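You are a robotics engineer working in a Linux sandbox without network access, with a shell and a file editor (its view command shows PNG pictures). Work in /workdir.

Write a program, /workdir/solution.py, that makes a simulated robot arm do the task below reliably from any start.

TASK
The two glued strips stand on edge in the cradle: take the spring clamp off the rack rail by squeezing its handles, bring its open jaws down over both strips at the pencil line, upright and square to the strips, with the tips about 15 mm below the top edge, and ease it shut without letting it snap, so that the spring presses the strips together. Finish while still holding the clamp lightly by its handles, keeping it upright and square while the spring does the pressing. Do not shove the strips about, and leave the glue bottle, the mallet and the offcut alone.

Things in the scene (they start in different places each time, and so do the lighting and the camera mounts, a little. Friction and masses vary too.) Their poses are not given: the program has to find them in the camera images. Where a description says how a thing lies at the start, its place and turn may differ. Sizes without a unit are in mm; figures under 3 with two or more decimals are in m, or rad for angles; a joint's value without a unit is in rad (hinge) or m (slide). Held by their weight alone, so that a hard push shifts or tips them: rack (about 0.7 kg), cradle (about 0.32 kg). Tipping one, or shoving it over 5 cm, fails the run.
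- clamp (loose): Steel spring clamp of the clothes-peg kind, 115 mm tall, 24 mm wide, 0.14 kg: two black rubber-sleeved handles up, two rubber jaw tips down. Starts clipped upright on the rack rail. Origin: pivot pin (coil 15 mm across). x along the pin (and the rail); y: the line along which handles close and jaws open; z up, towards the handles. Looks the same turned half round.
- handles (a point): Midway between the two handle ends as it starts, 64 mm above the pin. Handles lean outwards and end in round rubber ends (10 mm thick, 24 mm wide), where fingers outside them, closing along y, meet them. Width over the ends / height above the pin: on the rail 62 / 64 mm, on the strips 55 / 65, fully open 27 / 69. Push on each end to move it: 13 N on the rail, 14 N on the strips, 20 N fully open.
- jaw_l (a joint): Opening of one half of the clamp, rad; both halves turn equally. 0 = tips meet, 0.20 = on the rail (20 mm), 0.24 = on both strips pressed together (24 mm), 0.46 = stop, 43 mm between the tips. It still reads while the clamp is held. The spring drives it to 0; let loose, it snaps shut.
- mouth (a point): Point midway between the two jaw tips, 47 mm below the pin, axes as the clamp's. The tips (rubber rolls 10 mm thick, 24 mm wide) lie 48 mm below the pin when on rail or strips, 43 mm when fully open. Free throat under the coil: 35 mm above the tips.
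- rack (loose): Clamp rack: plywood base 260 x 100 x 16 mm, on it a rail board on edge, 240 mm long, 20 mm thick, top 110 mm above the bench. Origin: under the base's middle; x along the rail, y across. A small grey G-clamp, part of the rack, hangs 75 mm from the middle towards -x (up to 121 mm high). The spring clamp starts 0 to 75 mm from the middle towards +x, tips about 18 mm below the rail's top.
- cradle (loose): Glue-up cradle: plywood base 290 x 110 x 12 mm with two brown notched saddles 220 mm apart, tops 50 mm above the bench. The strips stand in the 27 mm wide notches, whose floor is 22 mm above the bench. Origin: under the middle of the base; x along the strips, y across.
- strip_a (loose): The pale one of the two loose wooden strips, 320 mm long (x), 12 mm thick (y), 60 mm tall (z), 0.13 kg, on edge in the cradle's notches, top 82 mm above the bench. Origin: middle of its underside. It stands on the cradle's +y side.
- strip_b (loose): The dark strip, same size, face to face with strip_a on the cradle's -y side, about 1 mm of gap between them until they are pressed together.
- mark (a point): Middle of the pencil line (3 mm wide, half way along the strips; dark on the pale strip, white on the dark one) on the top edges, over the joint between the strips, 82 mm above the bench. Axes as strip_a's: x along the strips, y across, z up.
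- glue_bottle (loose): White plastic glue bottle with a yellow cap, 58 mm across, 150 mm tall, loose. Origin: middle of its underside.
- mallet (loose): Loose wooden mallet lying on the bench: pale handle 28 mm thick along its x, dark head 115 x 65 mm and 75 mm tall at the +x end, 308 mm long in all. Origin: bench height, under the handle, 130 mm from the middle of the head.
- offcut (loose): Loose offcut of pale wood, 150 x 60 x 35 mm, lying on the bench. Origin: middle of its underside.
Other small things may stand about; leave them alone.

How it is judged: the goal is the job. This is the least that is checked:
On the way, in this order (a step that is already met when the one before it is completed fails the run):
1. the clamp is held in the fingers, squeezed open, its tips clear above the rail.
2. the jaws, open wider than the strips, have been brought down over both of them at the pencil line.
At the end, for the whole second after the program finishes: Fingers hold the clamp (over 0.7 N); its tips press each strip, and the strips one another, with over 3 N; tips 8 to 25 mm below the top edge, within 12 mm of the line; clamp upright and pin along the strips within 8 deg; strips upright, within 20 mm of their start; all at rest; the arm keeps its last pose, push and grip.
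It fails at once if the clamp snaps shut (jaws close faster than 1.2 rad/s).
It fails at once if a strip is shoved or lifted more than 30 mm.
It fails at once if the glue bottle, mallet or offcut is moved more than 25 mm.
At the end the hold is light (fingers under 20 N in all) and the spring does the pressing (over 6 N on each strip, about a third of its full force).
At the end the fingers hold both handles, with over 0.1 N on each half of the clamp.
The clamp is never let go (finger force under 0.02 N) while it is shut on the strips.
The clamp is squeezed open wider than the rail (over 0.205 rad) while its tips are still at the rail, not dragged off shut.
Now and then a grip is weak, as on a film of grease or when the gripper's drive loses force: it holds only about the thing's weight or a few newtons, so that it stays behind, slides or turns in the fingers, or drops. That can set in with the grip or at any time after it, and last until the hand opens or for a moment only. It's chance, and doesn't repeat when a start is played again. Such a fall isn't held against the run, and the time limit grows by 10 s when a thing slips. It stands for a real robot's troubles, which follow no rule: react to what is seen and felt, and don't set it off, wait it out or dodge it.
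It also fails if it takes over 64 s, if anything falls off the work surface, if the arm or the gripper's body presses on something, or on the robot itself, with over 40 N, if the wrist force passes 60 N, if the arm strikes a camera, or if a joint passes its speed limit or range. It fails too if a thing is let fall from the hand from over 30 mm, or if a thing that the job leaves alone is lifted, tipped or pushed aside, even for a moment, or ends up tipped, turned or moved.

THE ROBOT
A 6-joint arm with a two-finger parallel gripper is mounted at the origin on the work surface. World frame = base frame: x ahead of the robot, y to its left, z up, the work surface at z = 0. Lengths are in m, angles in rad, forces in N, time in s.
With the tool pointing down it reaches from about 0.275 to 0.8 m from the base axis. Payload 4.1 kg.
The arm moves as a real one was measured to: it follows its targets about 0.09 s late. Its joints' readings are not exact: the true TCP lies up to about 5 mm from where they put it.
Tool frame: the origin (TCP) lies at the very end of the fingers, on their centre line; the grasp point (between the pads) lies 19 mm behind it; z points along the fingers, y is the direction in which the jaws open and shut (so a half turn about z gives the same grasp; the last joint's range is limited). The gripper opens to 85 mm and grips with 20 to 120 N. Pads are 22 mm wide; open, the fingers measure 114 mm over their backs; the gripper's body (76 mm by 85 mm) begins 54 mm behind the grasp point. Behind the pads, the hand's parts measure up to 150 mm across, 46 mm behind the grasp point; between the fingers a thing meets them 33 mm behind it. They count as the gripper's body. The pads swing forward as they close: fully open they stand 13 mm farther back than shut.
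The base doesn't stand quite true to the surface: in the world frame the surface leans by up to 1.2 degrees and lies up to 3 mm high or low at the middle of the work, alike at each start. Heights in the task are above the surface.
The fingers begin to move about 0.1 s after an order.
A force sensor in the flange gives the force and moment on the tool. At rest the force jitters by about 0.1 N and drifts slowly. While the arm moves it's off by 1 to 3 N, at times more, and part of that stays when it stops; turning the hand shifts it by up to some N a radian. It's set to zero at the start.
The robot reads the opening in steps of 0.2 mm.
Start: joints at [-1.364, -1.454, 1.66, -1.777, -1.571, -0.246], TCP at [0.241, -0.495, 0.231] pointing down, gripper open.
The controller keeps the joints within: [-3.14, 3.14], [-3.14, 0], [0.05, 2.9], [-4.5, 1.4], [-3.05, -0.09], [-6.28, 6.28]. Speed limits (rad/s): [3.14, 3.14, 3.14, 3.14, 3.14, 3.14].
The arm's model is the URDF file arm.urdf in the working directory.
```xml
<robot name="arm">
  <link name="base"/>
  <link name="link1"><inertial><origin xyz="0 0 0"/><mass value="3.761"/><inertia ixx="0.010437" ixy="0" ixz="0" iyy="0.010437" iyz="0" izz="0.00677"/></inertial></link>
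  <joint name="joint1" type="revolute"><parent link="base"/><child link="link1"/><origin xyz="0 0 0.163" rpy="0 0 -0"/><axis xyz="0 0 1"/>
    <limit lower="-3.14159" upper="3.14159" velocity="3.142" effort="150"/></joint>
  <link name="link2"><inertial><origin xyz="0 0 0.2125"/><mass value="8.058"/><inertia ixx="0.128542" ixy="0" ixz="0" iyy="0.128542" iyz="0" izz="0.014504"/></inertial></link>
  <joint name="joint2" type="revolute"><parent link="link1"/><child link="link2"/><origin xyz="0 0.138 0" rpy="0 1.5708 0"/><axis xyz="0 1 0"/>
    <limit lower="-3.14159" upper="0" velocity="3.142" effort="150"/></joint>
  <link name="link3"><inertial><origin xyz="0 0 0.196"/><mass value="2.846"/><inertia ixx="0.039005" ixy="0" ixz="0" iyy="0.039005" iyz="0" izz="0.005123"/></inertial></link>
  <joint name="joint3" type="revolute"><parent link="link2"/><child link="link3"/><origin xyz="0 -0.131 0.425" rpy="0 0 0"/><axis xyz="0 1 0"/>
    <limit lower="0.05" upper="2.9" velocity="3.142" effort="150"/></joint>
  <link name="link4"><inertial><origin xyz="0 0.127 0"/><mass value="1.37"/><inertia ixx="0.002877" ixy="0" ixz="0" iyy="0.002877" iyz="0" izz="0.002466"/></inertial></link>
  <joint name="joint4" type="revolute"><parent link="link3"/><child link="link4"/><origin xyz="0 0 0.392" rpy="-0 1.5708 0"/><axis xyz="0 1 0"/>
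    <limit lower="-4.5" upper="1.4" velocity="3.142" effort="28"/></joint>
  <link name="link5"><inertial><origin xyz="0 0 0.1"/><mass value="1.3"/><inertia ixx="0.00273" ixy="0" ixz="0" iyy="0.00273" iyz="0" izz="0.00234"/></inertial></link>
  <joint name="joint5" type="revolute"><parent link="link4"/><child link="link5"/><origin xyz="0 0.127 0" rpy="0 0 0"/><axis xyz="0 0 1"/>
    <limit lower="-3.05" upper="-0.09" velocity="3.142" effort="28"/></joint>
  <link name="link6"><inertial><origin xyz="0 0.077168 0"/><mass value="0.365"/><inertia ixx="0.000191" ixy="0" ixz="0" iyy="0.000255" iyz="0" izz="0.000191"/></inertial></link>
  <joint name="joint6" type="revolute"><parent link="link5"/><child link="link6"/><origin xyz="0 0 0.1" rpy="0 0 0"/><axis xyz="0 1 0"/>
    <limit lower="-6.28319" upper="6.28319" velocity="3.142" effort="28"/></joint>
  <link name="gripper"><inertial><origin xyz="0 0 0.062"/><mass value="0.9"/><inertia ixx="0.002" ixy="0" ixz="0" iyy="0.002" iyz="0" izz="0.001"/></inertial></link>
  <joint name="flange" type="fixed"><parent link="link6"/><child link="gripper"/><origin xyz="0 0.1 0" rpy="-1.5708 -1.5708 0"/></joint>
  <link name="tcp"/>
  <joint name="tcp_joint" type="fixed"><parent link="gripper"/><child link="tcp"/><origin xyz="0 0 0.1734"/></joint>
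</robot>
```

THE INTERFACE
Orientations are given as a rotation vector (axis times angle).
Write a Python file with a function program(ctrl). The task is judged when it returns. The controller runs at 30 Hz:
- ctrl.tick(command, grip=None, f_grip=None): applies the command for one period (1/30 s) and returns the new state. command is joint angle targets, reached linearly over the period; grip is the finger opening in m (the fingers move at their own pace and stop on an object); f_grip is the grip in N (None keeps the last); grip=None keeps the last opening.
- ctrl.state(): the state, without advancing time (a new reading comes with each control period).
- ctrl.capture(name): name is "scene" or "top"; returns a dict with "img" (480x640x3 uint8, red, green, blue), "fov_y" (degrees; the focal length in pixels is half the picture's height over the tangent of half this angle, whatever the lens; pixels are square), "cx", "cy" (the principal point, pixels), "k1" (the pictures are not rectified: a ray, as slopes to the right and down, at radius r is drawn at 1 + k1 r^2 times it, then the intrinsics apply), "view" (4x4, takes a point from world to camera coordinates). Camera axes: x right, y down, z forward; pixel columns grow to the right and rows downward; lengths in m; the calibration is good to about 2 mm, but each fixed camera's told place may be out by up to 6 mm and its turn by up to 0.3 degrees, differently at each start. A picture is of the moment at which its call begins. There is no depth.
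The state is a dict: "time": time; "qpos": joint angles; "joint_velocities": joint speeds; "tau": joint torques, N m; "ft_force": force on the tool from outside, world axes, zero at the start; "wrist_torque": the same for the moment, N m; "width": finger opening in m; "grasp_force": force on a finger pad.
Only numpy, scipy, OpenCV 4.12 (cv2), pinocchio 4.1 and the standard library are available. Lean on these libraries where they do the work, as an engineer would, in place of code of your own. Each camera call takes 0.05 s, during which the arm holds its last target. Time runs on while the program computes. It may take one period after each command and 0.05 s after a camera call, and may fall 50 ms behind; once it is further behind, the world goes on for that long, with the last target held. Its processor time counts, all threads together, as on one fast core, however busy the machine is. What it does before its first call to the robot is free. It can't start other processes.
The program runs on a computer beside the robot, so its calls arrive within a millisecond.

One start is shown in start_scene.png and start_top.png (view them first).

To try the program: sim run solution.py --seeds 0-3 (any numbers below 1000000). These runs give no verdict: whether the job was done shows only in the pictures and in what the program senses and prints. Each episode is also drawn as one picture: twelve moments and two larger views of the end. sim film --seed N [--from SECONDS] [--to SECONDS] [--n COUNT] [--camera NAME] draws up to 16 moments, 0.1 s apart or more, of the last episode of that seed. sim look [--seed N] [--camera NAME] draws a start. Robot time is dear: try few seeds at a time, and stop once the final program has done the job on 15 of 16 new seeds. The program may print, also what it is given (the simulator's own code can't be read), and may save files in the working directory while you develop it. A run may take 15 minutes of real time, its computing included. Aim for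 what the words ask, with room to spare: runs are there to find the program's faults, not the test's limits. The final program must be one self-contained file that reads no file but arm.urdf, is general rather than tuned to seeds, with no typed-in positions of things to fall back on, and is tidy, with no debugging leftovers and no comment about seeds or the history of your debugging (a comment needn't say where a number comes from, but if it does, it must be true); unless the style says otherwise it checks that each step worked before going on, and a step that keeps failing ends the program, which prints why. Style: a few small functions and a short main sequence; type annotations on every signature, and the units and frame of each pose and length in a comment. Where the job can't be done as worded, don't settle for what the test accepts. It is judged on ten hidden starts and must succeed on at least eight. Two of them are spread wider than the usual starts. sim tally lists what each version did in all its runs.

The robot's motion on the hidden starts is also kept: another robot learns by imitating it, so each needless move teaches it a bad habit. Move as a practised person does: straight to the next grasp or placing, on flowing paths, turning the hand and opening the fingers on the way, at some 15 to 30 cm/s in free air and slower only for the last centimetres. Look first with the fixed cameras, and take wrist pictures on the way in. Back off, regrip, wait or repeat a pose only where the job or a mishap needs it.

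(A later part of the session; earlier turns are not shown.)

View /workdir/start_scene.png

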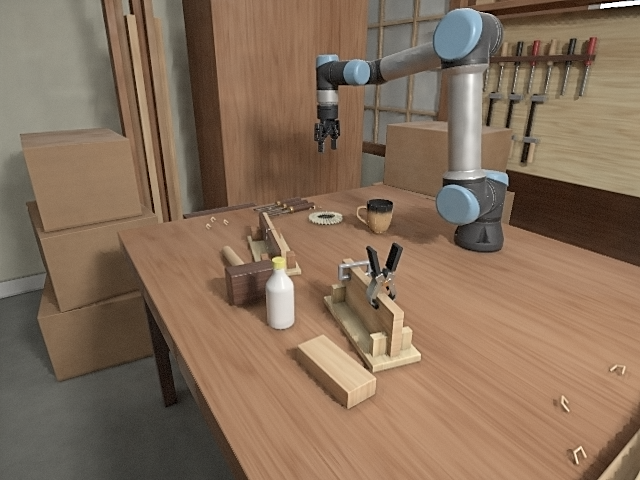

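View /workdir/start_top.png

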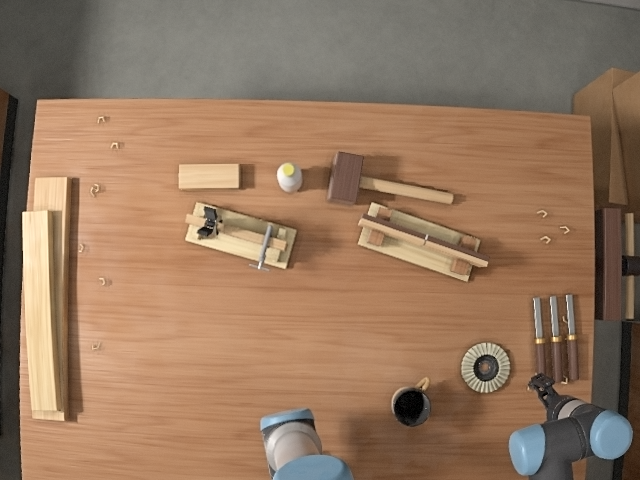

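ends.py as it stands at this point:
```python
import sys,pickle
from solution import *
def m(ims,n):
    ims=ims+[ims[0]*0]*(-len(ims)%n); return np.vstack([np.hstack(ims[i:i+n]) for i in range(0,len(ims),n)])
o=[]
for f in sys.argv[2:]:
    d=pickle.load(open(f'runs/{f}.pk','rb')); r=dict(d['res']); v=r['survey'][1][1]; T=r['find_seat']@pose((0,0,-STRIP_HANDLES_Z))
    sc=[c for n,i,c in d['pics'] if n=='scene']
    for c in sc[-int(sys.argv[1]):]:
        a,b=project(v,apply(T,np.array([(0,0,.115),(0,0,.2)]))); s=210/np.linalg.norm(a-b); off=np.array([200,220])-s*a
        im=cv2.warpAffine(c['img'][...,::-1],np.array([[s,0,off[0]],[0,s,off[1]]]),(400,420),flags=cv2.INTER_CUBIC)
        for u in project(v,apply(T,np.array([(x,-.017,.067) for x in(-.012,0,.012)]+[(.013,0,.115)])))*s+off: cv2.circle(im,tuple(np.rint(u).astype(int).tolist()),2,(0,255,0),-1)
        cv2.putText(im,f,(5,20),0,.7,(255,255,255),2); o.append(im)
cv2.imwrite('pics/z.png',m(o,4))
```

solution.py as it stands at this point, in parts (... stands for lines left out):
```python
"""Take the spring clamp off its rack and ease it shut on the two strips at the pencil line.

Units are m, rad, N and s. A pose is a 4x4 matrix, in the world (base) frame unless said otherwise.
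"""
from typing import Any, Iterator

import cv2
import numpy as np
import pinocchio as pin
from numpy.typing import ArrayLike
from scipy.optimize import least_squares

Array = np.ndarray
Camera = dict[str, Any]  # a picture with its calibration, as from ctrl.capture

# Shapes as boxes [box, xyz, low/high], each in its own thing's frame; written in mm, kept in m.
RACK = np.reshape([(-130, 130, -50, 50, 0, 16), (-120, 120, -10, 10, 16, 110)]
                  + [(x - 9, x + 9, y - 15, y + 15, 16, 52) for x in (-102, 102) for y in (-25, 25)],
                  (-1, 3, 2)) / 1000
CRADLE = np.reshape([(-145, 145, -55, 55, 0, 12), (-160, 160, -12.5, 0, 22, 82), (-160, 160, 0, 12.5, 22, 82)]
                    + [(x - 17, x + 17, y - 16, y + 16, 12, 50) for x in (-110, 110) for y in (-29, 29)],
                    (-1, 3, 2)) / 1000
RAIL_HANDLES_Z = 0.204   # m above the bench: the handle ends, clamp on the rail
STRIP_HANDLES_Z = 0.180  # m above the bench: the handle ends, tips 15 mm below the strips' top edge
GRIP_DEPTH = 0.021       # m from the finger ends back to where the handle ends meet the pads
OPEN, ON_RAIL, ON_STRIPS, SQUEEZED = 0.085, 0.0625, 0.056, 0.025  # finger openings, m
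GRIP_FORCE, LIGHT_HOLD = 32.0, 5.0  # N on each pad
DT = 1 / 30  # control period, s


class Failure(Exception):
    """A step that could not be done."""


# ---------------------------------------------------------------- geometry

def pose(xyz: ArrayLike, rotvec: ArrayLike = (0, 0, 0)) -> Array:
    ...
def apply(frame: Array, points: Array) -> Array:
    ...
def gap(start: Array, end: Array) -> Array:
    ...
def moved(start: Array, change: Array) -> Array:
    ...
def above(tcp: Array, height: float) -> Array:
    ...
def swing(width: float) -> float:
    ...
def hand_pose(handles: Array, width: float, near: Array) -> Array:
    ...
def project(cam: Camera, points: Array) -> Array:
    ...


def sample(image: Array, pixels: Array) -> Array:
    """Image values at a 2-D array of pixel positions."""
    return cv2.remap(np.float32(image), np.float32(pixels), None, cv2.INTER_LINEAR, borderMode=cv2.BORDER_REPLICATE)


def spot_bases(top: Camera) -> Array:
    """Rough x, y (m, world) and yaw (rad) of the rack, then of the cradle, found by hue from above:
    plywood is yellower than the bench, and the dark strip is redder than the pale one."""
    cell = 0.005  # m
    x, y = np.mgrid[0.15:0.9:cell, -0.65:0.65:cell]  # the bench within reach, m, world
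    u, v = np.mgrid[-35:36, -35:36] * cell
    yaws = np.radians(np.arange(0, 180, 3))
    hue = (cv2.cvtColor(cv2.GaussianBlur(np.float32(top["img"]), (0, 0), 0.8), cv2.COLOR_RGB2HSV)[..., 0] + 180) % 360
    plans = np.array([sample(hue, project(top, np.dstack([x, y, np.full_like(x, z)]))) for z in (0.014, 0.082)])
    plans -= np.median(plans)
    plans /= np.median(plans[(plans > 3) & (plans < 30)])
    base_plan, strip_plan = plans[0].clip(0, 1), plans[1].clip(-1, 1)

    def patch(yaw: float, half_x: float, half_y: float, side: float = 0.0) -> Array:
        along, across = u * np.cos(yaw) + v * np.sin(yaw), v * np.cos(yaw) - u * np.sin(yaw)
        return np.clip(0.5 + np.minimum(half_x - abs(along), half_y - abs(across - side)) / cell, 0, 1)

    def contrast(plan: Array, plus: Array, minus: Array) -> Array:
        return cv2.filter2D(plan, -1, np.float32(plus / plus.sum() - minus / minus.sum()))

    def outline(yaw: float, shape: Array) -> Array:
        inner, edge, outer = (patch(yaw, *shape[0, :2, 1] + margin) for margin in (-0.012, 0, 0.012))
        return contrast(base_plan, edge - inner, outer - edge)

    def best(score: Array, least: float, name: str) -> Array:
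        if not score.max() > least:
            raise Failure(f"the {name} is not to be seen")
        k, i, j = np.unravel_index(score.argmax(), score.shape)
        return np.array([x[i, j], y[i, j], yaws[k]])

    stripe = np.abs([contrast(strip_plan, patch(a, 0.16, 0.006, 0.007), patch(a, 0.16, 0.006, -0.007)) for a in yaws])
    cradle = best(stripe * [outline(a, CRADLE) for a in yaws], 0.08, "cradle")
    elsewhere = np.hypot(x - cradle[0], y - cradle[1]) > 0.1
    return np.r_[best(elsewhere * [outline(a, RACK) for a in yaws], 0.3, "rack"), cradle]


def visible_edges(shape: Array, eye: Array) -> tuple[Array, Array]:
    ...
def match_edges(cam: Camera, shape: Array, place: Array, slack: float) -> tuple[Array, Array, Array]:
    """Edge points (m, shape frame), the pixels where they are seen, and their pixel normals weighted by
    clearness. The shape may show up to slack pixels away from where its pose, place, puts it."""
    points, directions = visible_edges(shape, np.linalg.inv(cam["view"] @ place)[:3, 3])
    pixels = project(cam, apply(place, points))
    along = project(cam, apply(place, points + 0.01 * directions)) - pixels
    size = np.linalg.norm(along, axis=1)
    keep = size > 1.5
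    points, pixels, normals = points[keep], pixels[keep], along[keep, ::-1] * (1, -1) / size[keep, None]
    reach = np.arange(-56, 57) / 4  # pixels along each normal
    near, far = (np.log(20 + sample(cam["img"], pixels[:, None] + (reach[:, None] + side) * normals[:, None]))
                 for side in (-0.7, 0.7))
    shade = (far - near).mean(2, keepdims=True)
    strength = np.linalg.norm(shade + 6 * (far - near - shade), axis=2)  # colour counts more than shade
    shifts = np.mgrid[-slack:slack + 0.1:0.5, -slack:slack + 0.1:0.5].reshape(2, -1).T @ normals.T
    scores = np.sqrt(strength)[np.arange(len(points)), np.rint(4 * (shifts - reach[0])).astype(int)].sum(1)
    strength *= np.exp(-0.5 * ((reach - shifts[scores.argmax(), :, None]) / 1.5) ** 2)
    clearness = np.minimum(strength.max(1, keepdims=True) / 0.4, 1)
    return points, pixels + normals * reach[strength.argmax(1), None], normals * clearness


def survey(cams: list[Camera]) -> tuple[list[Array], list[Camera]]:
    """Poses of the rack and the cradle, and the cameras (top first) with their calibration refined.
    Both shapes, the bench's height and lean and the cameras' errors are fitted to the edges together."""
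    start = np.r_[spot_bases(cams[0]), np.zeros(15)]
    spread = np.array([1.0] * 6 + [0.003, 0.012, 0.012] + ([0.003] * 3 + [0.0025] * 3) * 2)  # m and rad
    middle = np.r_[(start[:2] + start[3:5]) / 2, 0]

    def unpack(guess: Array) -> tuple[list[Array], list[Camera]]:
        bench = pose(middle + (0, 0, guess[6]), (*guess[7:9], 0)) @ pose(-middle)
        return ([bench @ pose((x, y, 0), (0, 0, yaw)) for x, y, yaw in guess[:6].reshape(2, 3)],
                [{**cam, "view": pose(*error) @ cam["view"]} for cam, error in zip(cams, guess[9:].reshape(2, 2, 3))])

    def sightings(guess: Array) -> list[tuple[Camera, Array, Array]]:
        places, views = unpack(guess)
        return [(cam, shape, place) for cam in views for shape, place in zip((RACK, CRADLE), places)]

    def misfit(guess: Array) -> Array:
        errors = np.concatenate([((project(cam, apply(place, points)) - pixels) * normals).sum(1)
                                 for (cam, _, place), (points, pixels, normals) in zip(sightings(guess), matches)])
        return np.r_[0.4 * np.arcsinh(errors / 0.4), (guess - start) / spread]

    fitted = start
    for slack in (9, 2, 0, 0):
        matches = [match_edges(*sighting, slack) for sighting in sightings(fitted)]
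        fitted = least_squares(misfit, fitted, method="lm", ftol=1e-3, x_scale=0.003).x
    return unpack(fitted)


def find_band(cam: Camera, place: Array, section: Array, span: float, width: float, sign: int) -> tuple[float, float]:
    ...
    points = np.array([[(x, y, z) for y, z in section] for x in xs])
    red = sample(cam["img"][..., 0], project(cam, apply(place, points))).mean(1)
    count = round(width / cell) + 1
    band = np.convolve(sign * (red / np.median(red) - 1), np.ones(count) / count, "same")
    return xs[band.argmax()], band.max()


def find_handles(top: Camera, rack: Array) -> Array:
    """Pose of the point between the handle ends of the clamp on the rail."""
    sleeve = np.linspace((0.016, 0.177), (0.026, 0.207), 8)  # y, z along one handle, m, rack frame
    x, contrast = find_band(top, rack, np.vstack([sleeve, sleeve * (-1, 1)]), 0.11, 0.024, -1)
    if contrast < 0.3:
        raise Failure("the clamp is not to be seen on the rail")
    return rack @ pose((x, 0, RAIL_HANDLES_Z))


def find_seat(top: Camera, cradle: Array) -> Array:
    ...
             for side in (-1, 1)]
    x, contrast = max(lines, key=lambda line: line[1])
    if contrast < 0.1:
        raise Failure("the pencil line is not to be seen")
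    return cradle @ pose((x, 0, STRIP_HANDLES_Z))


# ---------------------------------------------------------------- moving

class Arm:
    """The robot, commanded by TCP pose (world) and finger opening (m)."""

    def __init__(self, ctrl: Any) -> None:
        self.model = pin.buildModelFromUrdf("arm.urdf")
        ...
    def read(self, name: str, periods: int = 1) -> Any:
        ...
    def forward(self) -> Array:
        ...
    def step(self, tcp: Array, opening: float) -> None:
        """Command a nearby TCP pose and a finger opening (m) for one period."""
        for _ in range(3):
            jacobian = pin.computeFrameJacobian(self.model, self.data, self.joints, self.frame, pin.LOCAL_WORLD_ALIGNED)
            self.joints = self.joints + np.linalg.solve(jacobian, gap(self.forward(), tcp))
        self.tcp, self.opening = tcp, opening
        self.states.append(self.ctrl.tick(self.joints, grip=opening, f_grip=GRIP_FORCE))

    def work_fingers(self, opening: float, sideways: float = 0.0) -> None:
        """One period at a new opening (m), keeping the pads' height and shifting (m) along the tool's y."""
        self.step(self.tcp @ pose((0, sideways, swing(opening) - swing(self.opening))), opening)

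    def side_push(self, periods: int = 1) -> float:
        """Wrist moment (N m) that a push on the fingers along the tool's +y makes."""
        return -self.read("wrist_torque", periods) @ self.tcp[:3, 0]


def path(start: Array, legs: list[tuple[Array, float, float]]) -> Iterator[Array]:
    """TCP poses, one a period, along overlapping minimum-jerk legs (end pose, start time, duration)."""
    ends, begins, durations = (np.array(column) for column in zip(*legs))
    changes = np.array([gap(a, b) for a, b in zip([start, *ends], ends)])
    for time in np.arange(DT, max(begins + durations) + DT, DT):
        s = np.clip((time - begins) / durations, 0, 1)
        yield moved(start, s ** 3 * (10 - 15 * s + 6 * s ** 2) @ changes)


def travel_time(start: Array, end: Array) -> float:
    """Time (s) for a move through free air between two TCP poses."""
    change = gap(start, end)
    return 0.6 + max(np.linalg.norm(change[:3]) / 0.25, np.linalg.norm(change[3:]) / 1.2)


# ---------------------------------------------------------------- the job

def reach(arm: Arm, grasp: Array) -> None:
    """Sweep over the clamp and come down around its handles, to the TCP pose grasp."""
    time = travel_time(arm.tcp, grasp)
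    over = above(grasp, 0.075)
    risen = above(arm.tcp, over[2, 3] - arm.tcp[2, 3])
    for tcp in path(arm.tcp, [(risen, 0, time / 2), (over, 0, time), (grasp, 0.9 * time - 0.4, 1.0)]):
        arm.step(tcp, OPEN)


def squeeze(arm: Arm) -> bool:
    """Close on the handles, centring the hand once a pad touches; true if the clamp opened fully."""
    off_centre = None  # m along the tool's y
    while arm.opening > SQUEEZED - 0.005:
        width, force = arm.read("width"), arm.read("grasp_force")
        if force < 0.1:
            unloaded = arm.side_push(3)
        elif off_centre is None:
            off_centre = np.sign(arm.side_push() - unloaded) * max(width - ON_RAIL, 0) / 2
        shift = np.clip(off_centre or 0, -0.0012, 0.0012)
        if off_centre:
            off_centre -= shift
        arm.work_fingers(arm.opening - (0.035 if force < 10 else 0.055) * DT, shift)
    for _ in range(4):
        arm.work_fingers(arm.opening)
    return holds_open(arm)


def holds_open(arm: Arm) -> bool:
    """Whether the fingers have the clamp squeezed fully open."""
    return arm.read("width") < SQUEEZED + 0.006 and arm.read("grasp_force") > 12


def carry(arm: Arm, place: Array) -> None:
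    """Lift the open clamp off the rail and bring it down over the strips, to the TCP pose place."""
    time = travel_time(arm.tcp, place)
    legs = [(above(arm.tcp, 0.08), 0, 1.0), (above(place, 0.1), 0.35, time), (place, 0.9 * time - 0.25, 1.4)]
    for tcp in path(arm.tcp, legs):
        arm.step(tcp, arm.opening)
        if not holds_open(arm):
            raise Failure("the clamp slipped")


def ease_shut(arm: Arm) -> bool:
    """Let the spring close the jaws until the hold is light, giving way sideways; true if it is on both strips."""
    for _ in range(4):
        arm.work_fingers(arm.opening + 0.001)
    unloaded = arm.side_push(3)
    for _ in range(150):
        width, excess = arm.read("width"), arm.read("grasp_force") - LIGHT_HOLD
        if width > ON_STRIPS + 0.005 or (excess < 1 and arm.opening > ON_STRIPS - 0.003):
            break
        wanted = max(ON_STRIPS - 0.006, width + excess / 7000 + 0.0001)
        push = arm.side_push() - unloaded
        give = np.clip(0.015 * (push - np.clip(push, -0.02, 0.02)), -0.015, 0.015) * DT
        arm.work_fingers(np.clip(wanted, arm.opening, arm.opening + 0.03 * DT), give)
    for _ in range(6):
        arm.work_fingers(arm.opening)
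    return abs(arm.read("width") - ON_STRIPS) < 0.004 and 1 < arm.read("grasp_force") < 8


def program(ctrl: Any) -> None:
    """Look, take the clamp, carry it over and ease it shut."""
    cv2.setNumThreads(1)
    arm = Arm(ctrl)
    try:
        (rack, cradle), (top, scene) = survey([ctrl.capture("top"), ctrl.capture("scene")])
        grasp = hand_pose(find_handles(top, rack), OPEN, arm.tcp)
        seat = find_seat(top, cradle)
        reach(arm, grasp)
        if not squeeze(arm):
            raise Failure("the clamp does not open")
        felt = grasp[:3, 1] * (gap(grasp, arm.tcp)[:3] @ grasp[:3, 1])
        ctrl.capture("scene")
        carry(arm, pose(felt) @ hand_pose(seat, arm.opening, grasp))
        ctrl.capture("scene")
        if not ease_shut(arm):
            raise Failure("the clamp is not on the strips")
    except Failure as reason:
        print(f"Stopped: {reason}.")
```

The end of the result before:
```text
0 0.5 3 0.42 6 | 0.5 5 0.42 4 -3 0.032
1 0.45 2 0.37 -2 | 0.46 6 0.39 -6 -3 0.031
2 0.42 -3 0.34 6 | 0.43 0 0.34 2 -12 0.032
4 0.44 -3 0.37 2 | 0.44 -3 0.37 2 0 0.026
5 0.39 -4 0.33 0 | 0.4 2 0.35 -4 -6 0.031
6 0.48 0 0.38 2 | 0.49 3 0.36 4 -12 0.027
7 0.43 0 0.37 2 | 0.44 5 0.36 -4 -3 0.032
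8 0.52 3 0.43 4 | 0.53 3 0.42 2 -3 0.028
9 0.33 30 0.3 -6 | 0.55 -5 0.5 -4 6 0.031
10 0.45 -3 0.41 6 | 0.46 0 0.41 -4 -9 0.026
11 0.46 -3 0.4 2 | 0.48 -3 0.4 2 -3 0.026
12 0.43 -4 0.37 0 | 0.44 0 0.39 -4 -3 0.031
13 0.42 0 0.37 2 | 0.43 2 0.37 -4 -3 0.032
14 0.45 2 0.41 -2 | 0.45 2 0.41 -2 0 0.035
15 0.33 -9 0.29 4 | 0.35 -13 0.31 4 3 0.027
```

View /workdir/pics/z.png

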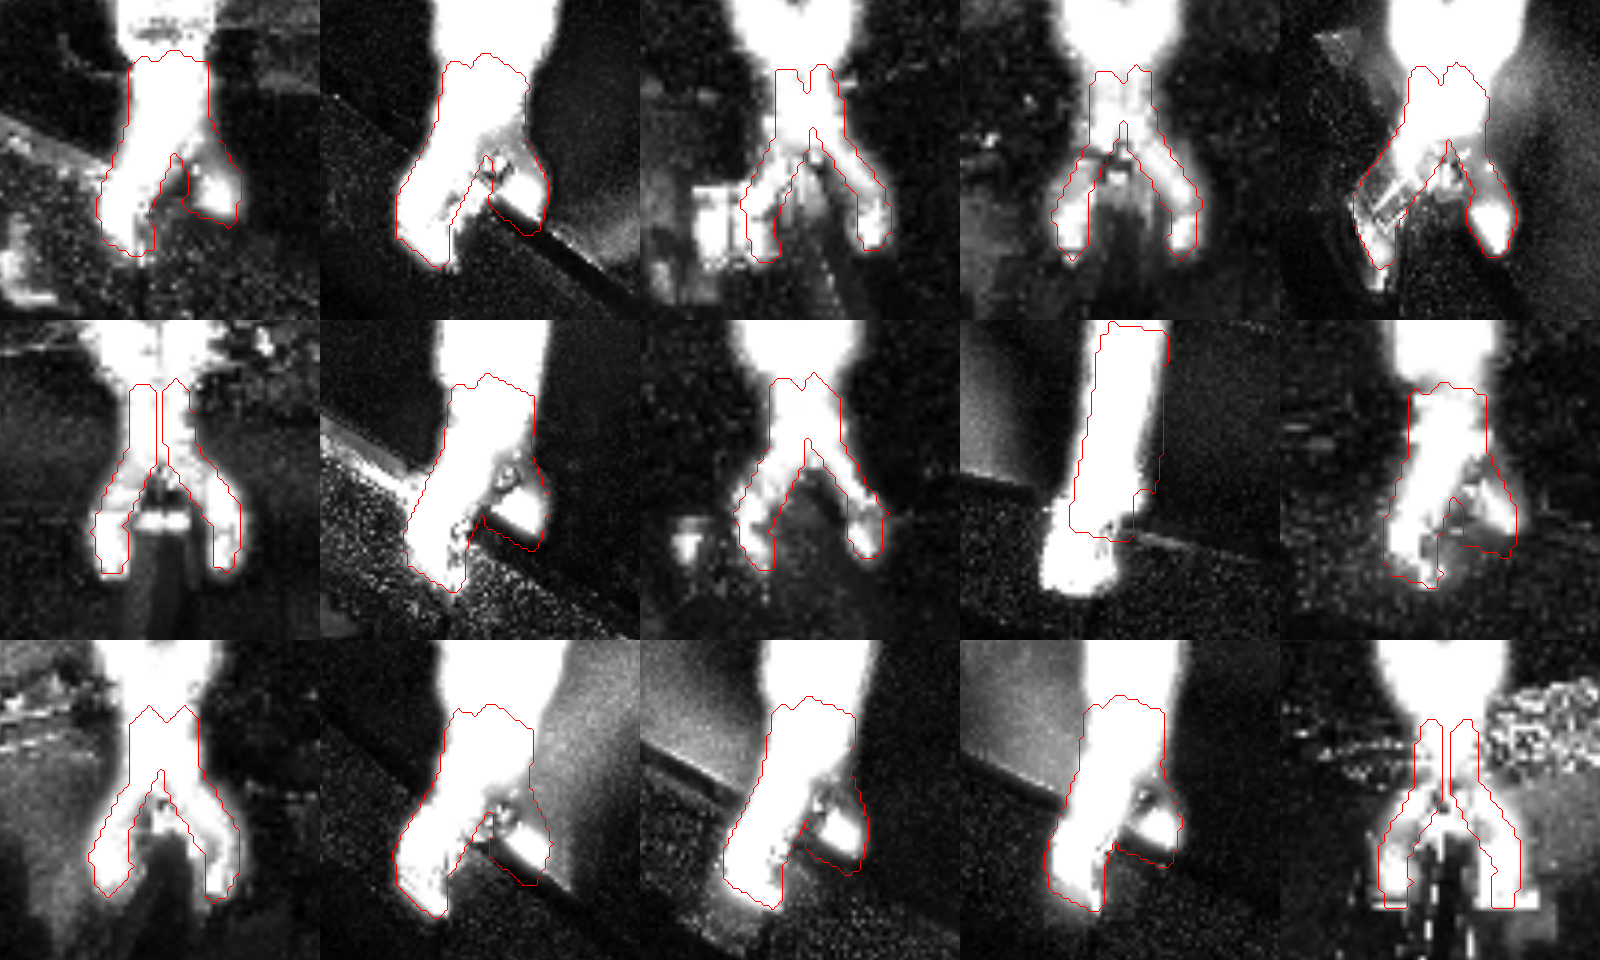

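```bash
cd /workdir; python3 ends.py 1 r5 r7 r9 r10 r11 r12 r13 r14 r15; python3 - <<'E'
import pickle
from solution import *
np.set_printoptions(suppress=True,precision=1)
for s in [0,1,2,4,5,6,7,8,9,10,11,12,13,14,15]:
    d=pickle.load(open(f'runs/r{s}.pk','rb')); r=dict(d['res']); (rk,cr),(top,sc)=r['survey']
    L=[l for l in d['log'] if l['tag']=='squeeze']; fz=np.array([l['ft_force'][2] for l in L])
    print(s,[np.round(np.array(find_band(top,cr,np.linspace((k*.004,.082),(k*.01,.082),4),.03,.003,1))*(1e3,100),1) for k in(-1,1)],'weight %.2f'%(fz[2:8].mean()-fz[-6:].mean()), cr[:2,2]*1e3, 'maxFz %.1f'%max(l['ft_force'][2] for l in d['log']))
E
```

View /workdir/pics/z.png

View /workdir/pics/z2.png

```text
0 [array([ 0.5, 97.8]), array([20. ,  1.1])] weight 1.95 [-6.6  3.6] maxFz 1.5
1 [array([ 0.5, 68.9]), array([7.5, 0.8])] weight 0.85 [-12.5   7.7] maxFz 3.2
2 [array([  0.5, 108.5]), array([-8.5,  0.9])] weight 1.90 [-10.7   5.6] maxFz 1.6
4 [array([ 0.5, 92.3]), array([-23. ,   0.6])] weight 1.74 [-12.    4.6] maxFz 2.3
5 [array([ 0.5, 95.6]), array([27.5,  2.1])] weight 1.10 [-10.4  12.2] maxFz 2.4
6 [array([-0.5, 62. ]), array([7. , 0.7])] weight 1.74 [-9.   9.7] maxFz 2.3
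7 [array([ 1. , 66.8]), array([25. ,  0.8])] weight 1.02 [-9.3  8.2] maxFz 1.9
8 [array([-0.5, 99. ]), array([28.,  2.])] weight 1.81 [-11.2  14. ] maxFz 1.5
9 [array([ 2. , 78.2]), array([-8.5,  0.5])] weight 1.57 [-8.8  0.1] maxFz 1.9
10 [array([ 0. , 90.3]), array([25.,  3.])] weight 1.80 [-11.5   4.3] maxFz 1.9
11 [array([ 0. , 89.6]), array([26. ,  1.2])] weight 1.62 [-7.4  7.5] maxFz 2.8
12 [array([ 0. , 69.1]), array([-10. ,   0.8])] weight 2.01 [-9.7 12.6] maxFz 1.8
13 [array([ 0.5, 57.4]), array([-19.5,   0.9])] weight 2.11 [-14.4   8.2] maxFz 2.4
14 [array([ 0.5, 90.7]), array([19.5,  1.4])] weight 1.06 [-8.1  7.4] maxFz 1.2
15 [array([ 0. , 87.1]), array([11.5,  0.7])] weight 1.72 [-10.5   6.1] maxFz 2.0
```

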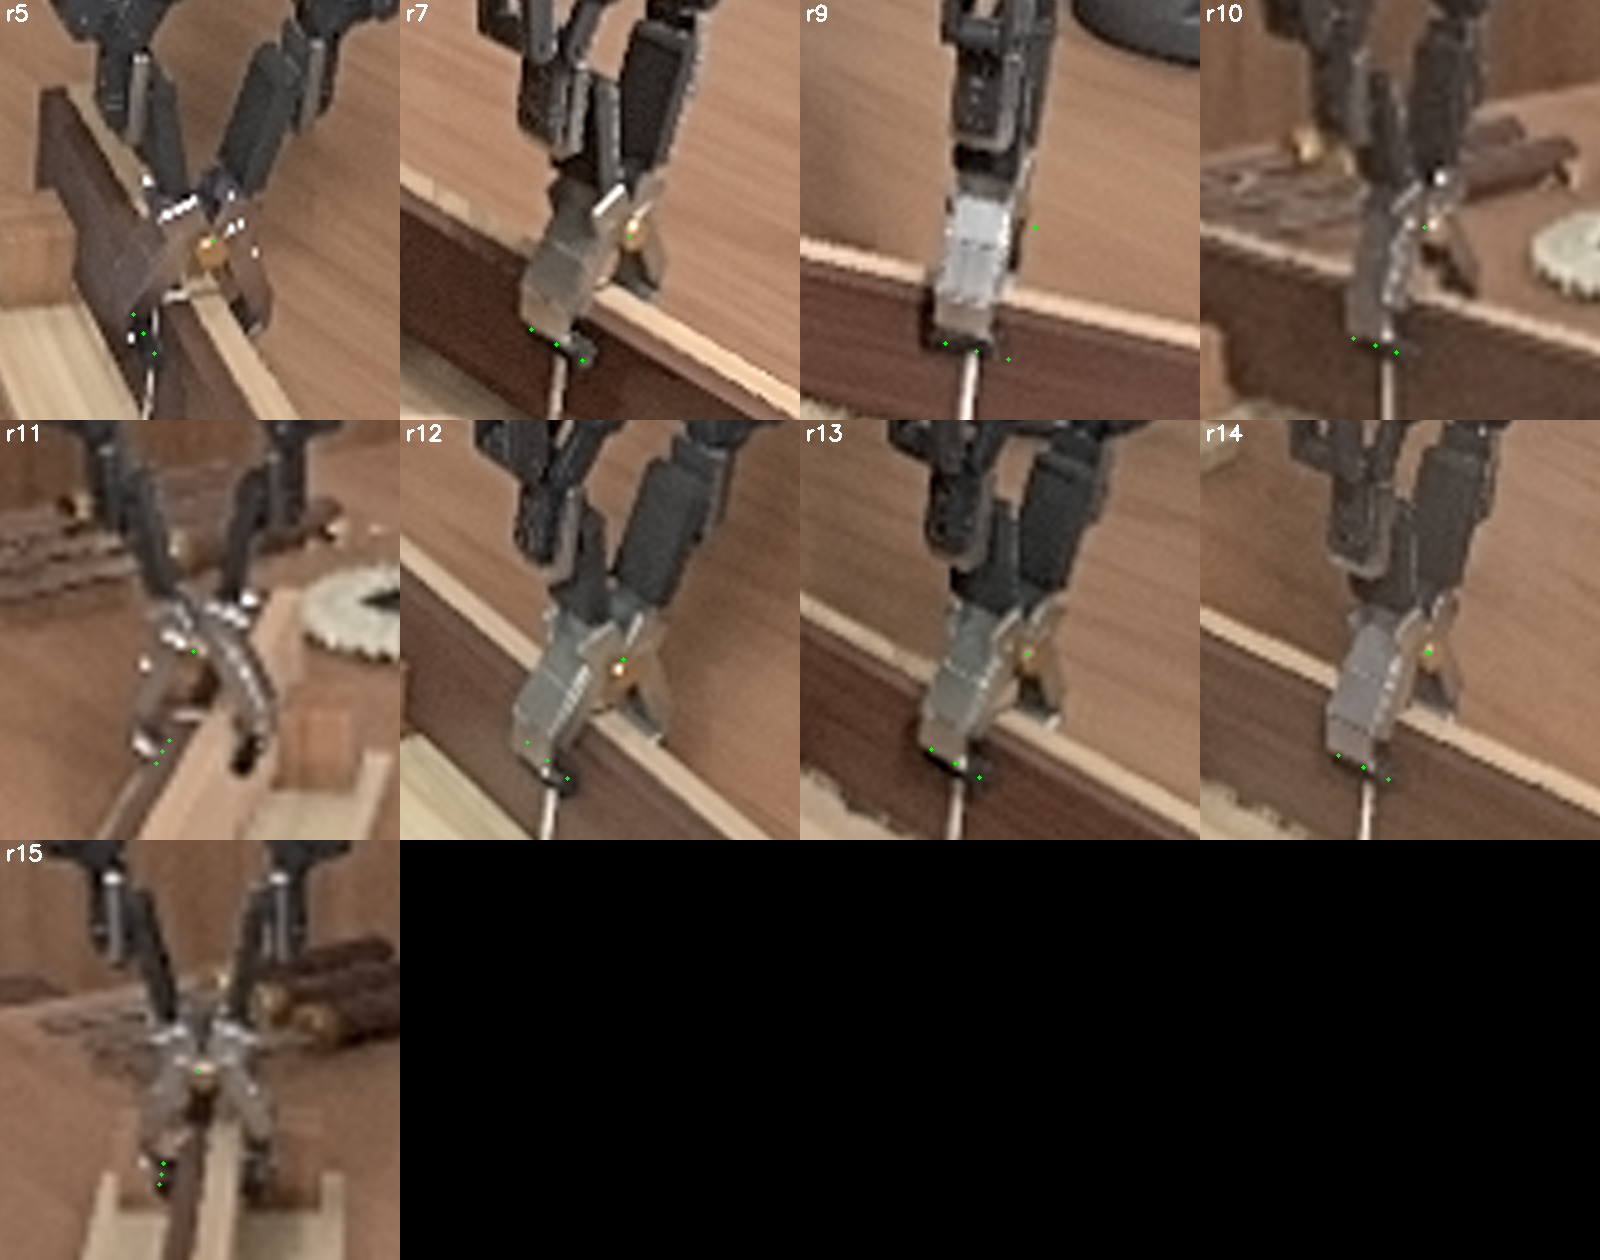

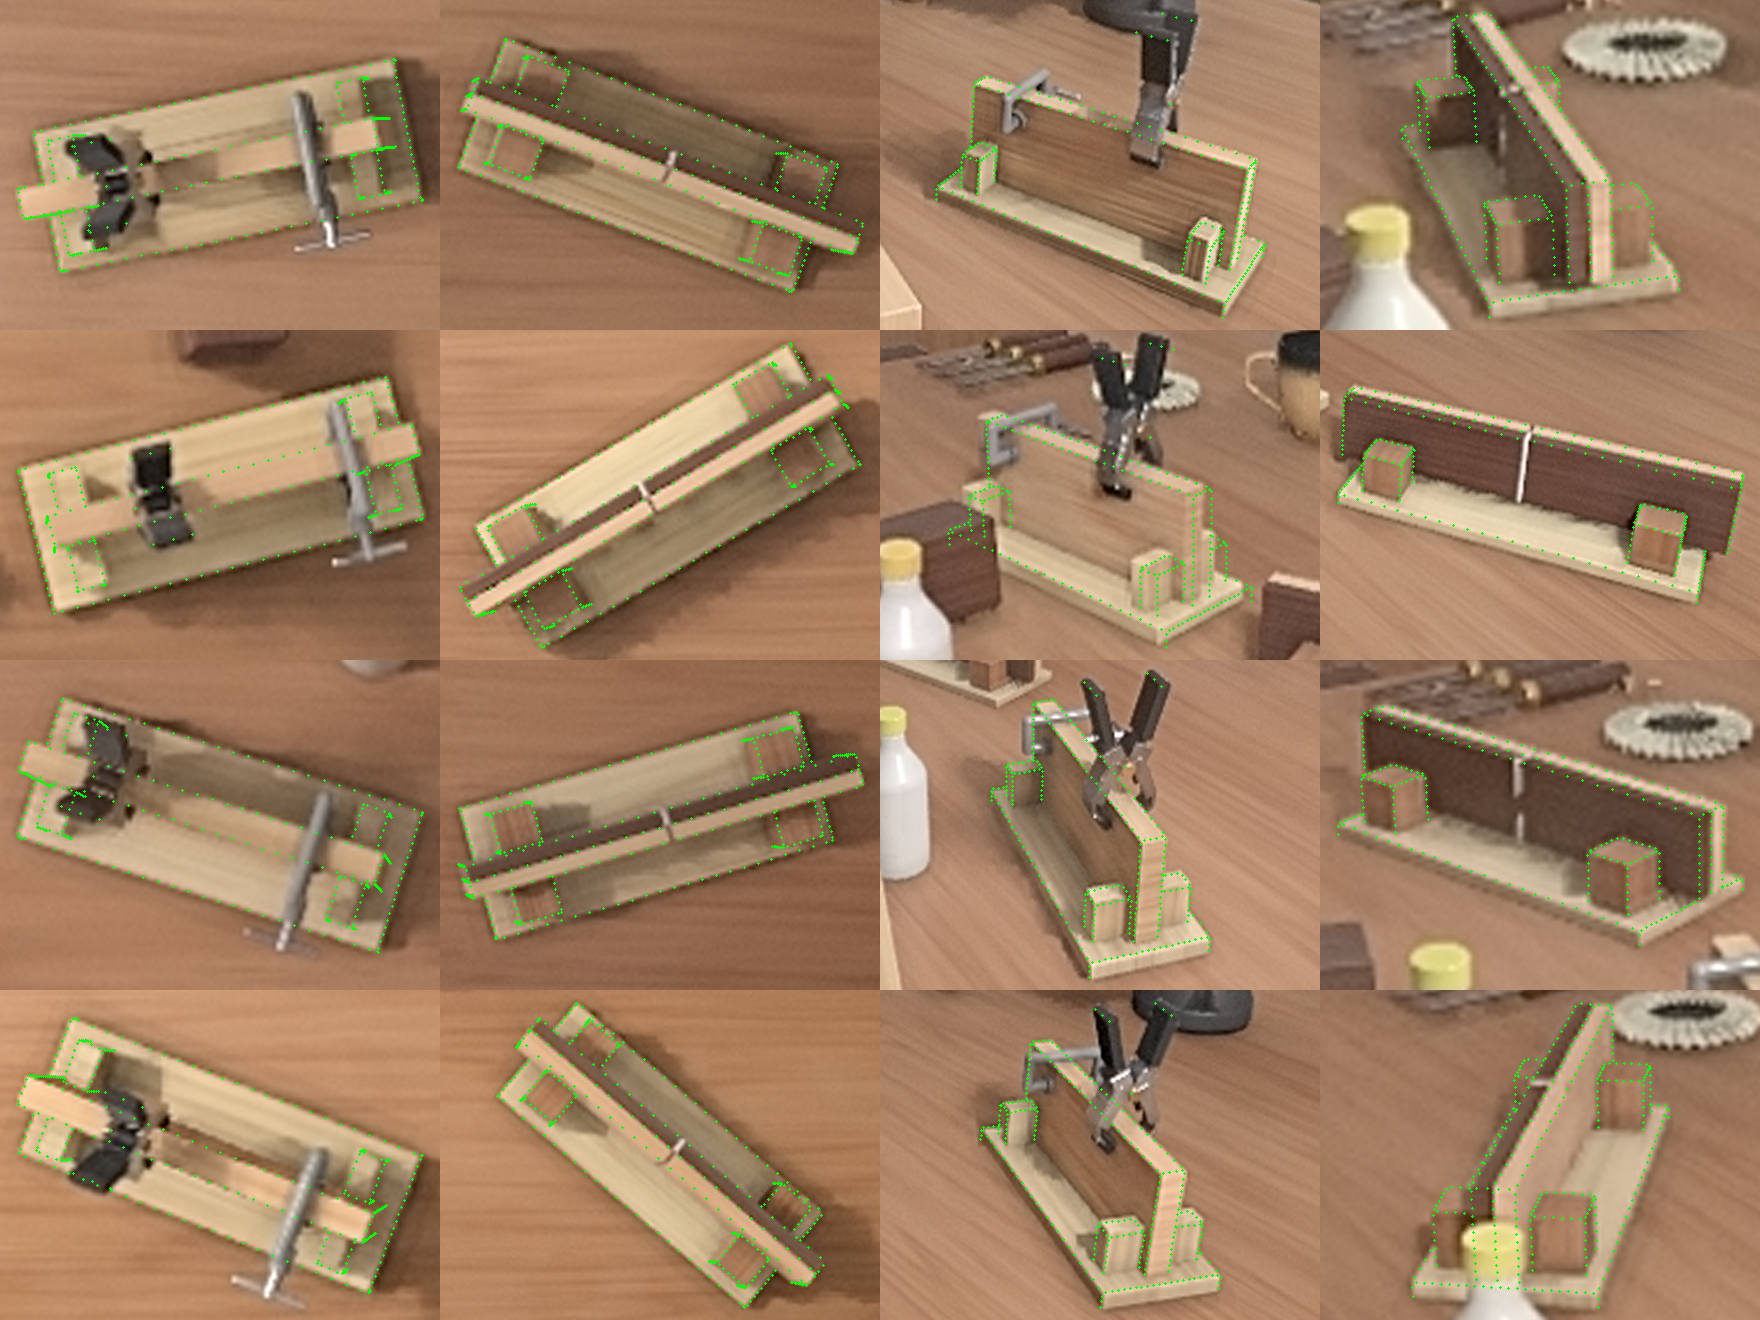

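```bash
cd /workdir; cp solution.py v1.py; python3 - <<'E'
s=open('solution.py').read()
s=s.replace("from typing import Any, Iterator","from typing import Any, Callable")
s=s.replace("as from ctrl.capture\n","as from ctrl.capture\nLeg = tuple[Array, float, float]  # part of a move: TCP pose at its end, start time (s), duration (s)\n")
s=s.replace("for slack in (9, 2, 0, 0):","for slack in (9, 6, 3, 0):")
s=s.replace("""GRIP_DEPTH = 0.021 ""","""SPARE_THROAT = 0.020     # m that the clamp can sink from either before its coil meets the wood
GRIP_DEPTH = 0.021 """)
s=s.replace("DT = 1 / 30  # control period, s\n","DT = 1 / 30  # control period, s\nTRIES = 3\n")
s=s[:s.index("def find_handles")]+'''def find_handles(top: Camera, boards: list[Array]) -> Array:
    """Pose of the point between the handle ends, sought along the x axis of each of the poses boards."""
    sleeve = np.linspace((0.016, -0.027), (0.026, 0.003), 8)  # y, z (m) along one handle, from that point
    for board in boards:
        x, contrast = find_band(top, board, np.vstack([sleeve, sleeve * (-1, 1)]), 0.11, 0.024, -1)
        if contrast > 0.35:
            return board @ pose((x, 0, 0))
    raise Failure("the clamp is not to be seen standing on the rail or the strips")


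def find_seat(top: Camera, cradle: Array) -> Array:
    """Pose that the point between the handle ends has when the clamp sits at the pencil line."""
    lines = [find_band(top, cradle, np.linspace((side * 0.004, 0.082), (side * 0.01, 0.082), 4), 0.03, 0.003, 1)
             for side in (-1, 1)]
    x, contrast = max(lines, key=lambda line: line[1])
    if contrast < 0.1:
        raise Failure("the pencil line is not to be seen")
    return cradle @ pose((x, 0, STRIP_HANDLES_Z))


def see_slide(scene: Camera, picture: Array, seat: Array) -> float:
    """How far (m) above its seat the open clamp shows in picture, by what has changed since scene."""
    change = np.log((picture + 20.0) / (scene["img"] + 20.0))
    changed = np.float32(np.minimum(difference(change), 1))
    spine = np.array([(0, 8, -35), (0, 9, -60), (0, 29, -96), (0, 26.5, -112)]) / 1000  # one half, m, seat frame
    rim = np.array([(x, 0.005 * np.cos(a), 0.005 * np.sin(a)) for x in (-0.012, 0.012) for a in np.arange(0, 6, 0.8)])
    body = np.zeros(changed.shape, np.uint8)
    for side in (-1, 1):
        rings = project(scene, apply(seat, spine[:, None] * (1, side, 1) + rim))
        for pair in zip(rings, rings[1:]):
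            cv2.fillConvexPoly(body, cv2.convexHull(np.int32(16 * np.vstack(pair))), 1, shift=4)
    tips, higher = project(scene, apply(seat, np.array([(0, 0, -0.112), (0, 0, -0.111)])))
    rises, asides = np.mgrid[-24:25, -6:7].reshape(2, -1)  # mm up, pixels to the right
    shifts = np.outer(rises, higher - tips) + np.outer(asides, (1, 0))
    inside, around = (sample(changed, shifts[:, None] + np.argwhere(area)[:, ::-1]).mean(1)
                      for area in (body, cv2.dilate(body, np.ones((7, 7))) - body))
    return rises[(inside - around).argmax()] / 1000


'''+s[s.index("# ---------------------------------------------------------------- moving"):s.index("    def work_fingers")]+'''    def side_push(self, periods: int = 1) -> float:
        """Wrist moment (N m), positive for a push on the fingers along the tool's +y."""
        return -self.read("wrist_torque", periods) @ self.tcp[:3, 0]

    def holds_open(self) -> bool:
        """Whether the fingers have the clamp squeezed fully open."""
        return self.read("width") < SQUEEZED + 0.006 and self.read("grasp_force") > 12


def glide(arm: Arm, legs: list[Leg], well: Callable[[], bool]) -> bool:
    """Follow overlapping minimum-jerk legs, braking while all is not well; true if the end is reached."""
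    start, time, pace = arm.tcp, 0.0, 1.0
    ends, begins, durations = (np.array(column) for column in zip(*legs))
    changes = np.array([gap(a, b) for a, b in zip([start, *ends], ends)])
    while pace > 0 and time < max(begins + durations):
        time += pace * DT
        s = np.clip((time - begins) / durations, 0, 1)
        arm.step(moved(start, s ** 3 * (10 - 15 * s + 6 * s ** 2) @ changes), arm.opening)
        speed = np.linalg.norm(30 * (s - s ** 2) ** 2 / durations @ changes[:, :3])  # m/s at full pace
        pace = min(pace + (2.0 if well() else -2.0) * DT / (speed + 1e-6), 1)
    return pace > 0


def hop(start: Array, goal: Array, lift: float, drop: float, delay: float) -> list[Leg]:
    """Legs that rise by lift (m), set off sideways after delay (s) and come down by drop (m) to the
    TCP pose goal, slowly at the last."""
    change = gap(start, goal)
    time = 0.5 + max(np.linalg.norm(change[:2]) / 0.23, np.linalg.norm(change[3:]) / 1.2)
    arrival = delay + 0.9 * time
    return [(above(start, lift), 0, 1.0), (above(goal, drop), delay, time),
            (above(goal, 0.035), arrival - 0.55, 0.9), (goal, arrival - 0.15, 1.15)]


def land(arm: Arm, legs: list[Leg], loaded: bool) -> bool:
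    """Make a hop, stepping aside if a finger or jaw comes down on top of what it should straddle.
    False if the hand, being loaded, lost its hold on the clamp."""
    goal = legs[-1][0]

    def bumped() -> bool:
        return np.linalg.norm(gap(arm.tcp, goal)[:3]) < 0.04 and arm.read("ft_force")[2] > 7

    def slipped() -> bool:
        return loaded and not arm.holds_open()

    for _ in range(TRIES):
        if glide(arm, legs, lambda: not (bumped() or slipped())):
            return True
        if slipped():
            return False
        goal = goal @ pose((0, 0.007 * np.sign(arm.side_push()), 0))
        glide(arm, [(above(arm.tcp, 0.012), 0, 0.3)], lambda: True)
        legs = [(above(goal, arm.tcp[2, 3] - goal[2, 3]), 0, 0.4), (goal, 0.2, 1.1)]
    raise Failure("the way down stays blocked")


# ---------------------------------------------------------------- the job

def squeeze(arm: Arm) -> bool:
    """Close on the handles, centring the hand once a pad touches.
    True if the clamp is then fully open and its weight hangs from the fingers."""
    first, off_centre, unloaded = len(arm.states), None, arm.side_push(3)
    while arm.opening > SQUEEZED - 0.005:
        width, force = arm.read("width"), arm.read("grasp_force")
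        if off_centre is None and force > 0.15:  # off_centre: m along the tool's y
            off_centre = np.sign(arm.side_push() - unloaded) * max(width - ON_RAIL, 0) / 2
        shift = np.clip(off_centre or 0, -0.0012, 0.0012)
        if off_centre:
            off_centre -= shift
        unloaded = arm.side_push(4)
        arm.step(arm.tcp @ pose((0, shift, 0)), arm.opening - (0.035 if force < 10 else 0.055) * DT)
    for _ in range(4):
        arm.step(arm.tcp, arm.opening)
    upward = [state["ft_force"][2] for state in arm.states[first:]]
    return arm.holds_open() and np.mean(upward[3:10]) - np.mean(upward[-6:]) > 0.5


def let_go(arm: Arm) -> None:
    """Open the hand slowly enough that jaws which follow it do not snap."""
    for opening in [*np.arange(arm.read("width"), OPEN, 0.045 * DT), *[OPEN] * 4]:
        arm.step(arm.tcp, opening)


def take(arm: Arm, handles: Array) -> Array:
    """Reach for the handles and squeeze them. Returns how far (m, world) they were felt to be from
    where they were seen."""
    grasp = hand_pose(handles, ON_RAIL, arm.tcp)
    land(arm, hop(arm.tcp, grasp, grasp[2, 3] + 0.07 - arm.tcp[2, 3], 0.07, 0), loaded=False)
    for _ in range(TRIES):
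        if squeeze(arm):
            return gap(grasp, arm.tcp)[:3] * (1, 1, 0)
        print("The grip is weak: taking hold again.")
        sank = arm.read("width") < ON_RAIL - 0.005  # once opened, a clamp that is not held slides down
        let_go(arm)
        if sank:
            glide(arm, [(above(arm.tcp, grasp[2, 3] - 0.012 - arm.tcp[2, 3]), 0, 0.5)], lambda: True)
    raise Failure("the fingers cannot hold the clamp open")


def carry(arm: Arm, seat: Array) -> bool:
    """Lift the open clamp clear and bring it down over the strips; true if it is still held."""
    return land(arm, hop(arm.tcp, hand_pose(seat, SQUEEZED, arm.tcp), 0.085, 0.1, 0.35), loaded=True)


def feel_depth(arm: Arm) -> bool:
    """Set the tips' depth by touch: down until the coil meets the strips, then up by the spare throat.
    True if the clamp is still held."""
    free = arm.read("ft_force", 4)[2]
    for _ in range(90):
        arm.step(above(arm.tcp, -0.015 * DT), arm.opening)
        if arm.read("ft_force", 2)[2] > free + 3.5 or not arm.holds_open():
            lead = 0.002  # m that the command has run past the touch
            return glide(arm, [(above(arm.tcp, SPARE_THROAT + lead), 0, 0.7)], arm.holds_open)
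    raise Failure("the strips are not to be felt under the clamp")


def ease_shut(arm: Arm) -> bool:
    """Let the spring close the jaws until the hold is light, keeping the pads' height and giving way
    sideways. True if the hold is then steady at the opening that both strips make."""
    for _ in range(4):
        arm.step(arm.tcp, arm.opening + 0.03 * DT)
    unloaded, steady = arm.side_push(3), 0
    for _ in range(120):
        width, excess = arm.read("width"), arm.read("grasp_force") - LIGHT_HOLD
        steady = steady + 1 if abs(excess) < 2 else 0
        if steady == 8:
            return abs(width - ON_STRIPS) < 0.004
        wanted = np.clip(width + 0.00015 * excess, ON_STRIPS - 0.005, ON_STRIPS + 0.005)
        opening = np.clip(wanted, arm.opening - (0.002 * DT if excess < -2 else 0), arm.opening + 0.03 * DT)
        push = arm.side_push() - unloaded
        give = 0.015 * DT * np.clip(push - np.clip(push, -0.02, 0.02), -1, 1)  # m along the tool's y
        arm.step(arm.tcp @ pose((0, give, swing(opening) - swing(arm.opening))), opening)
    return False


def fit_clamp(arm: Arm) -> None:
    """Look, take the clamp, carry it over and ease it shut; if it gets away, stand clear and look again."""
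    (rack, cradle), (top, scene) = survey([arm.ctrl.capture("top"), arm.ctrl.capture("scene")])
    handles = find_handles(top, [rack @ pose((0, 0, RAIL_HANDLES_Z))])
    seat, home = find_seat(top, cradle), arm.tcp
    for _ in range(TRIES):
        felt = take(arm, handles)
        held = carry(arm, pose(felt) @ seat)
        if held and abs(see_slide(scene, arm.ctrl.capture("scene")["img"], seat)) > 0.0055:
            print("The clamp looks to have slid in the fingers: feeling for the depth.")
            held = feel_depth(arm)
        if held and ease_shut(arm):
            return
        print("The clamp got away: looking for it.")
        let_go(arm)
        land(arm, hop(arm.tcp, home, max(home[2, 3] + 0.04 - arm.tcp[2, 3], 0), 0.04, 0.35), loaded=False)
        handles = find_handles({**top, "img": arm.ctrl.capture("top")["img"]},
                               [rack @ pose((0, 0, RAIL_HANDLES_Z - 0.012)),
                                cradle @ pose((0, 0, STRIP_HANDLES_Z - 0.012))])
    raise Failure("the clamp keeps getting away")


def program(ctrl: Any) -> None:
    """Do the job, or say why it could not be done."""
    cv2.setNumThreads(1)
    try:
        fit_clamp(Arm(ctrl))
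        print("The clamp presses the strips and is lightly held.")
    except Failure as reason:
        print(f"Stopped: {reason}.")
'''
s=s.replace('''    shade = (far - near).mean(2, keepdims=True)
    strength = np.linalg.norm(shade + 6 * (far - near - shade), axis=2)  # colour counts more than shade
''','''    strength = difference(far - near)
''')
s=s.replace('''def spot_bases(''','''def difference(change: Array) -> Array:
    """Size of changes in log red, green and blue, with colour counting for more than shade."""
    shade = change.mean(-1, keepdims=True)
    return np.linalg.norm(shade + 6 * (change - shade), axis=-1)


def spot_bases(''',1)
open('solution.py','w').write(s)
E
cat > t4.py <<'E'
import pickle,time
from solution import *
cv2.setNumThreads(1); np.set_printoptions(suppress=True,precision=1,linewidth=200)
rng=np.random.default_rng(0)
for s in [0,1,2,4,5,6,7,8,9,10,11,12,13,14,15]:
    d=pickle.load(open(f'runs/r{s}.pk','rb')); cams=[c for n,i,c in d['pics'][:2]]; now=[c for n,i,c in d['pics'] if n=='scene'][-2]['img']
    U=[];S=[]
    for k in range(7):
        cs=[{**c,'view':pose(*(rng.uniform(-1,1,(2,3))*[[.004],[.003]]*(k>0)))@c['view']} for c in cams]
        (rk,cr),vs=survey(cs); H=find_handles(vs[0],[rk@pose((0,0,.204))]); T=find_seat(vs[0],cr)
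        U.append([project(v,apply(P,np.array([(-.1,0,.08),(.1,0,.08)]))) for v in vs for P in(rk,cr)])
        t=time.process_time(); S.append(round(1e3*see_slide(vs[1],now,T))); t=time.process_time()-t
        if k==0: tilt=cr[:2,2]*1e3
    U=np.array(U); print(s,tilt,abs(U-np.median(U,0)).reshape(7,-1).max(1),S,round(t,3))
E
OMP_NUM_THREADS=1 python3 t4.py
```

```text
0 [-6.6  3.6] [0.  0.  0.1 0.1 0.1 0.1 0.1] [6, 6, 6, 6, 6, 8, 6] 0.024
1 [-12.5   7.7] [0.  0.1 0.2 0.1 0.  0.1 0.1] [2, 2, 2, 2, 2, 2, 2] 0.035
2 [-10.7   5.6] [0.  0.1 0.3 0.  0.2 0.1 0.1] [-3, -3, -3, -3, -3, -3, -3] 0.024
4 [-12.    4.6] [0.1 0.1 0.1 0.1 0.1 0.  0.1] [-2, -3, -2, -2, -3, -2, -2] 0.023
5 [-10.2  12.4] [0.  0.1 0.1 0.1 0.1 0.1 0. ] [-4, -4, -4, -4, -4, -4, -4] 0.034
6 [-9.   9.7] [0.  0.1 0.1 0.1 0.1 0.1 0.1] [0, -3, 0, 0, -3, 0, 0] 0.026
7 [-9.3  8.2] [0.1 0.1 0.3 0.2 0.3 0.1 0. ] [2, 2, 2, 2, 2, 2, 2] 0.038
8 [-11.2  14. ] [0.1 0.1 0.2 0.1 0.1 0.1 0.1] [0, 0, 0, 0, 0, 0, 0] 0.024
9 [-7.8  8. ] [0.1 0.1 0.1 0.  3.6 0.1 0. ] [-5, -5, -5, -4, -4, -5, -5] 0.03
10 [-11.5   4.3] [0.  0.2 0.1 0.2 0.1 0.1 0.1] [-3, -3, -3, -3, -3, -3, -3] 0.025
11 [-7.4  7.5] [0.1 0.1 0.1 0.1 0.1 0.1 0. ] [-3, -3, -3, -3, -3, -3, -3] 0.024
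12 [-9.7 12.6] [0.1 0.1 0.1 0.1 0.2 0.1 4.3] [-3, -5, -4, -5, -4, -4, -2] 0.033
13 [-14.4   8.2] [0.  0.  0.  0.1 0.1 0.  0.1] [0, 0, 0, 0, 0, 0, 0] 0.03
14 [-8.1  7.4] [0.  0.1 0.  0.1 0.1 0.1 0.1] [2, 2, 2, 2, 2, 2, 3] 0.027
15 [-10.5   6.1] [0.  0.1 0.1 0.1 0.1 0.1 0.2] [-10, -10, -10, -10, -10, -10, -10] 0.024
```

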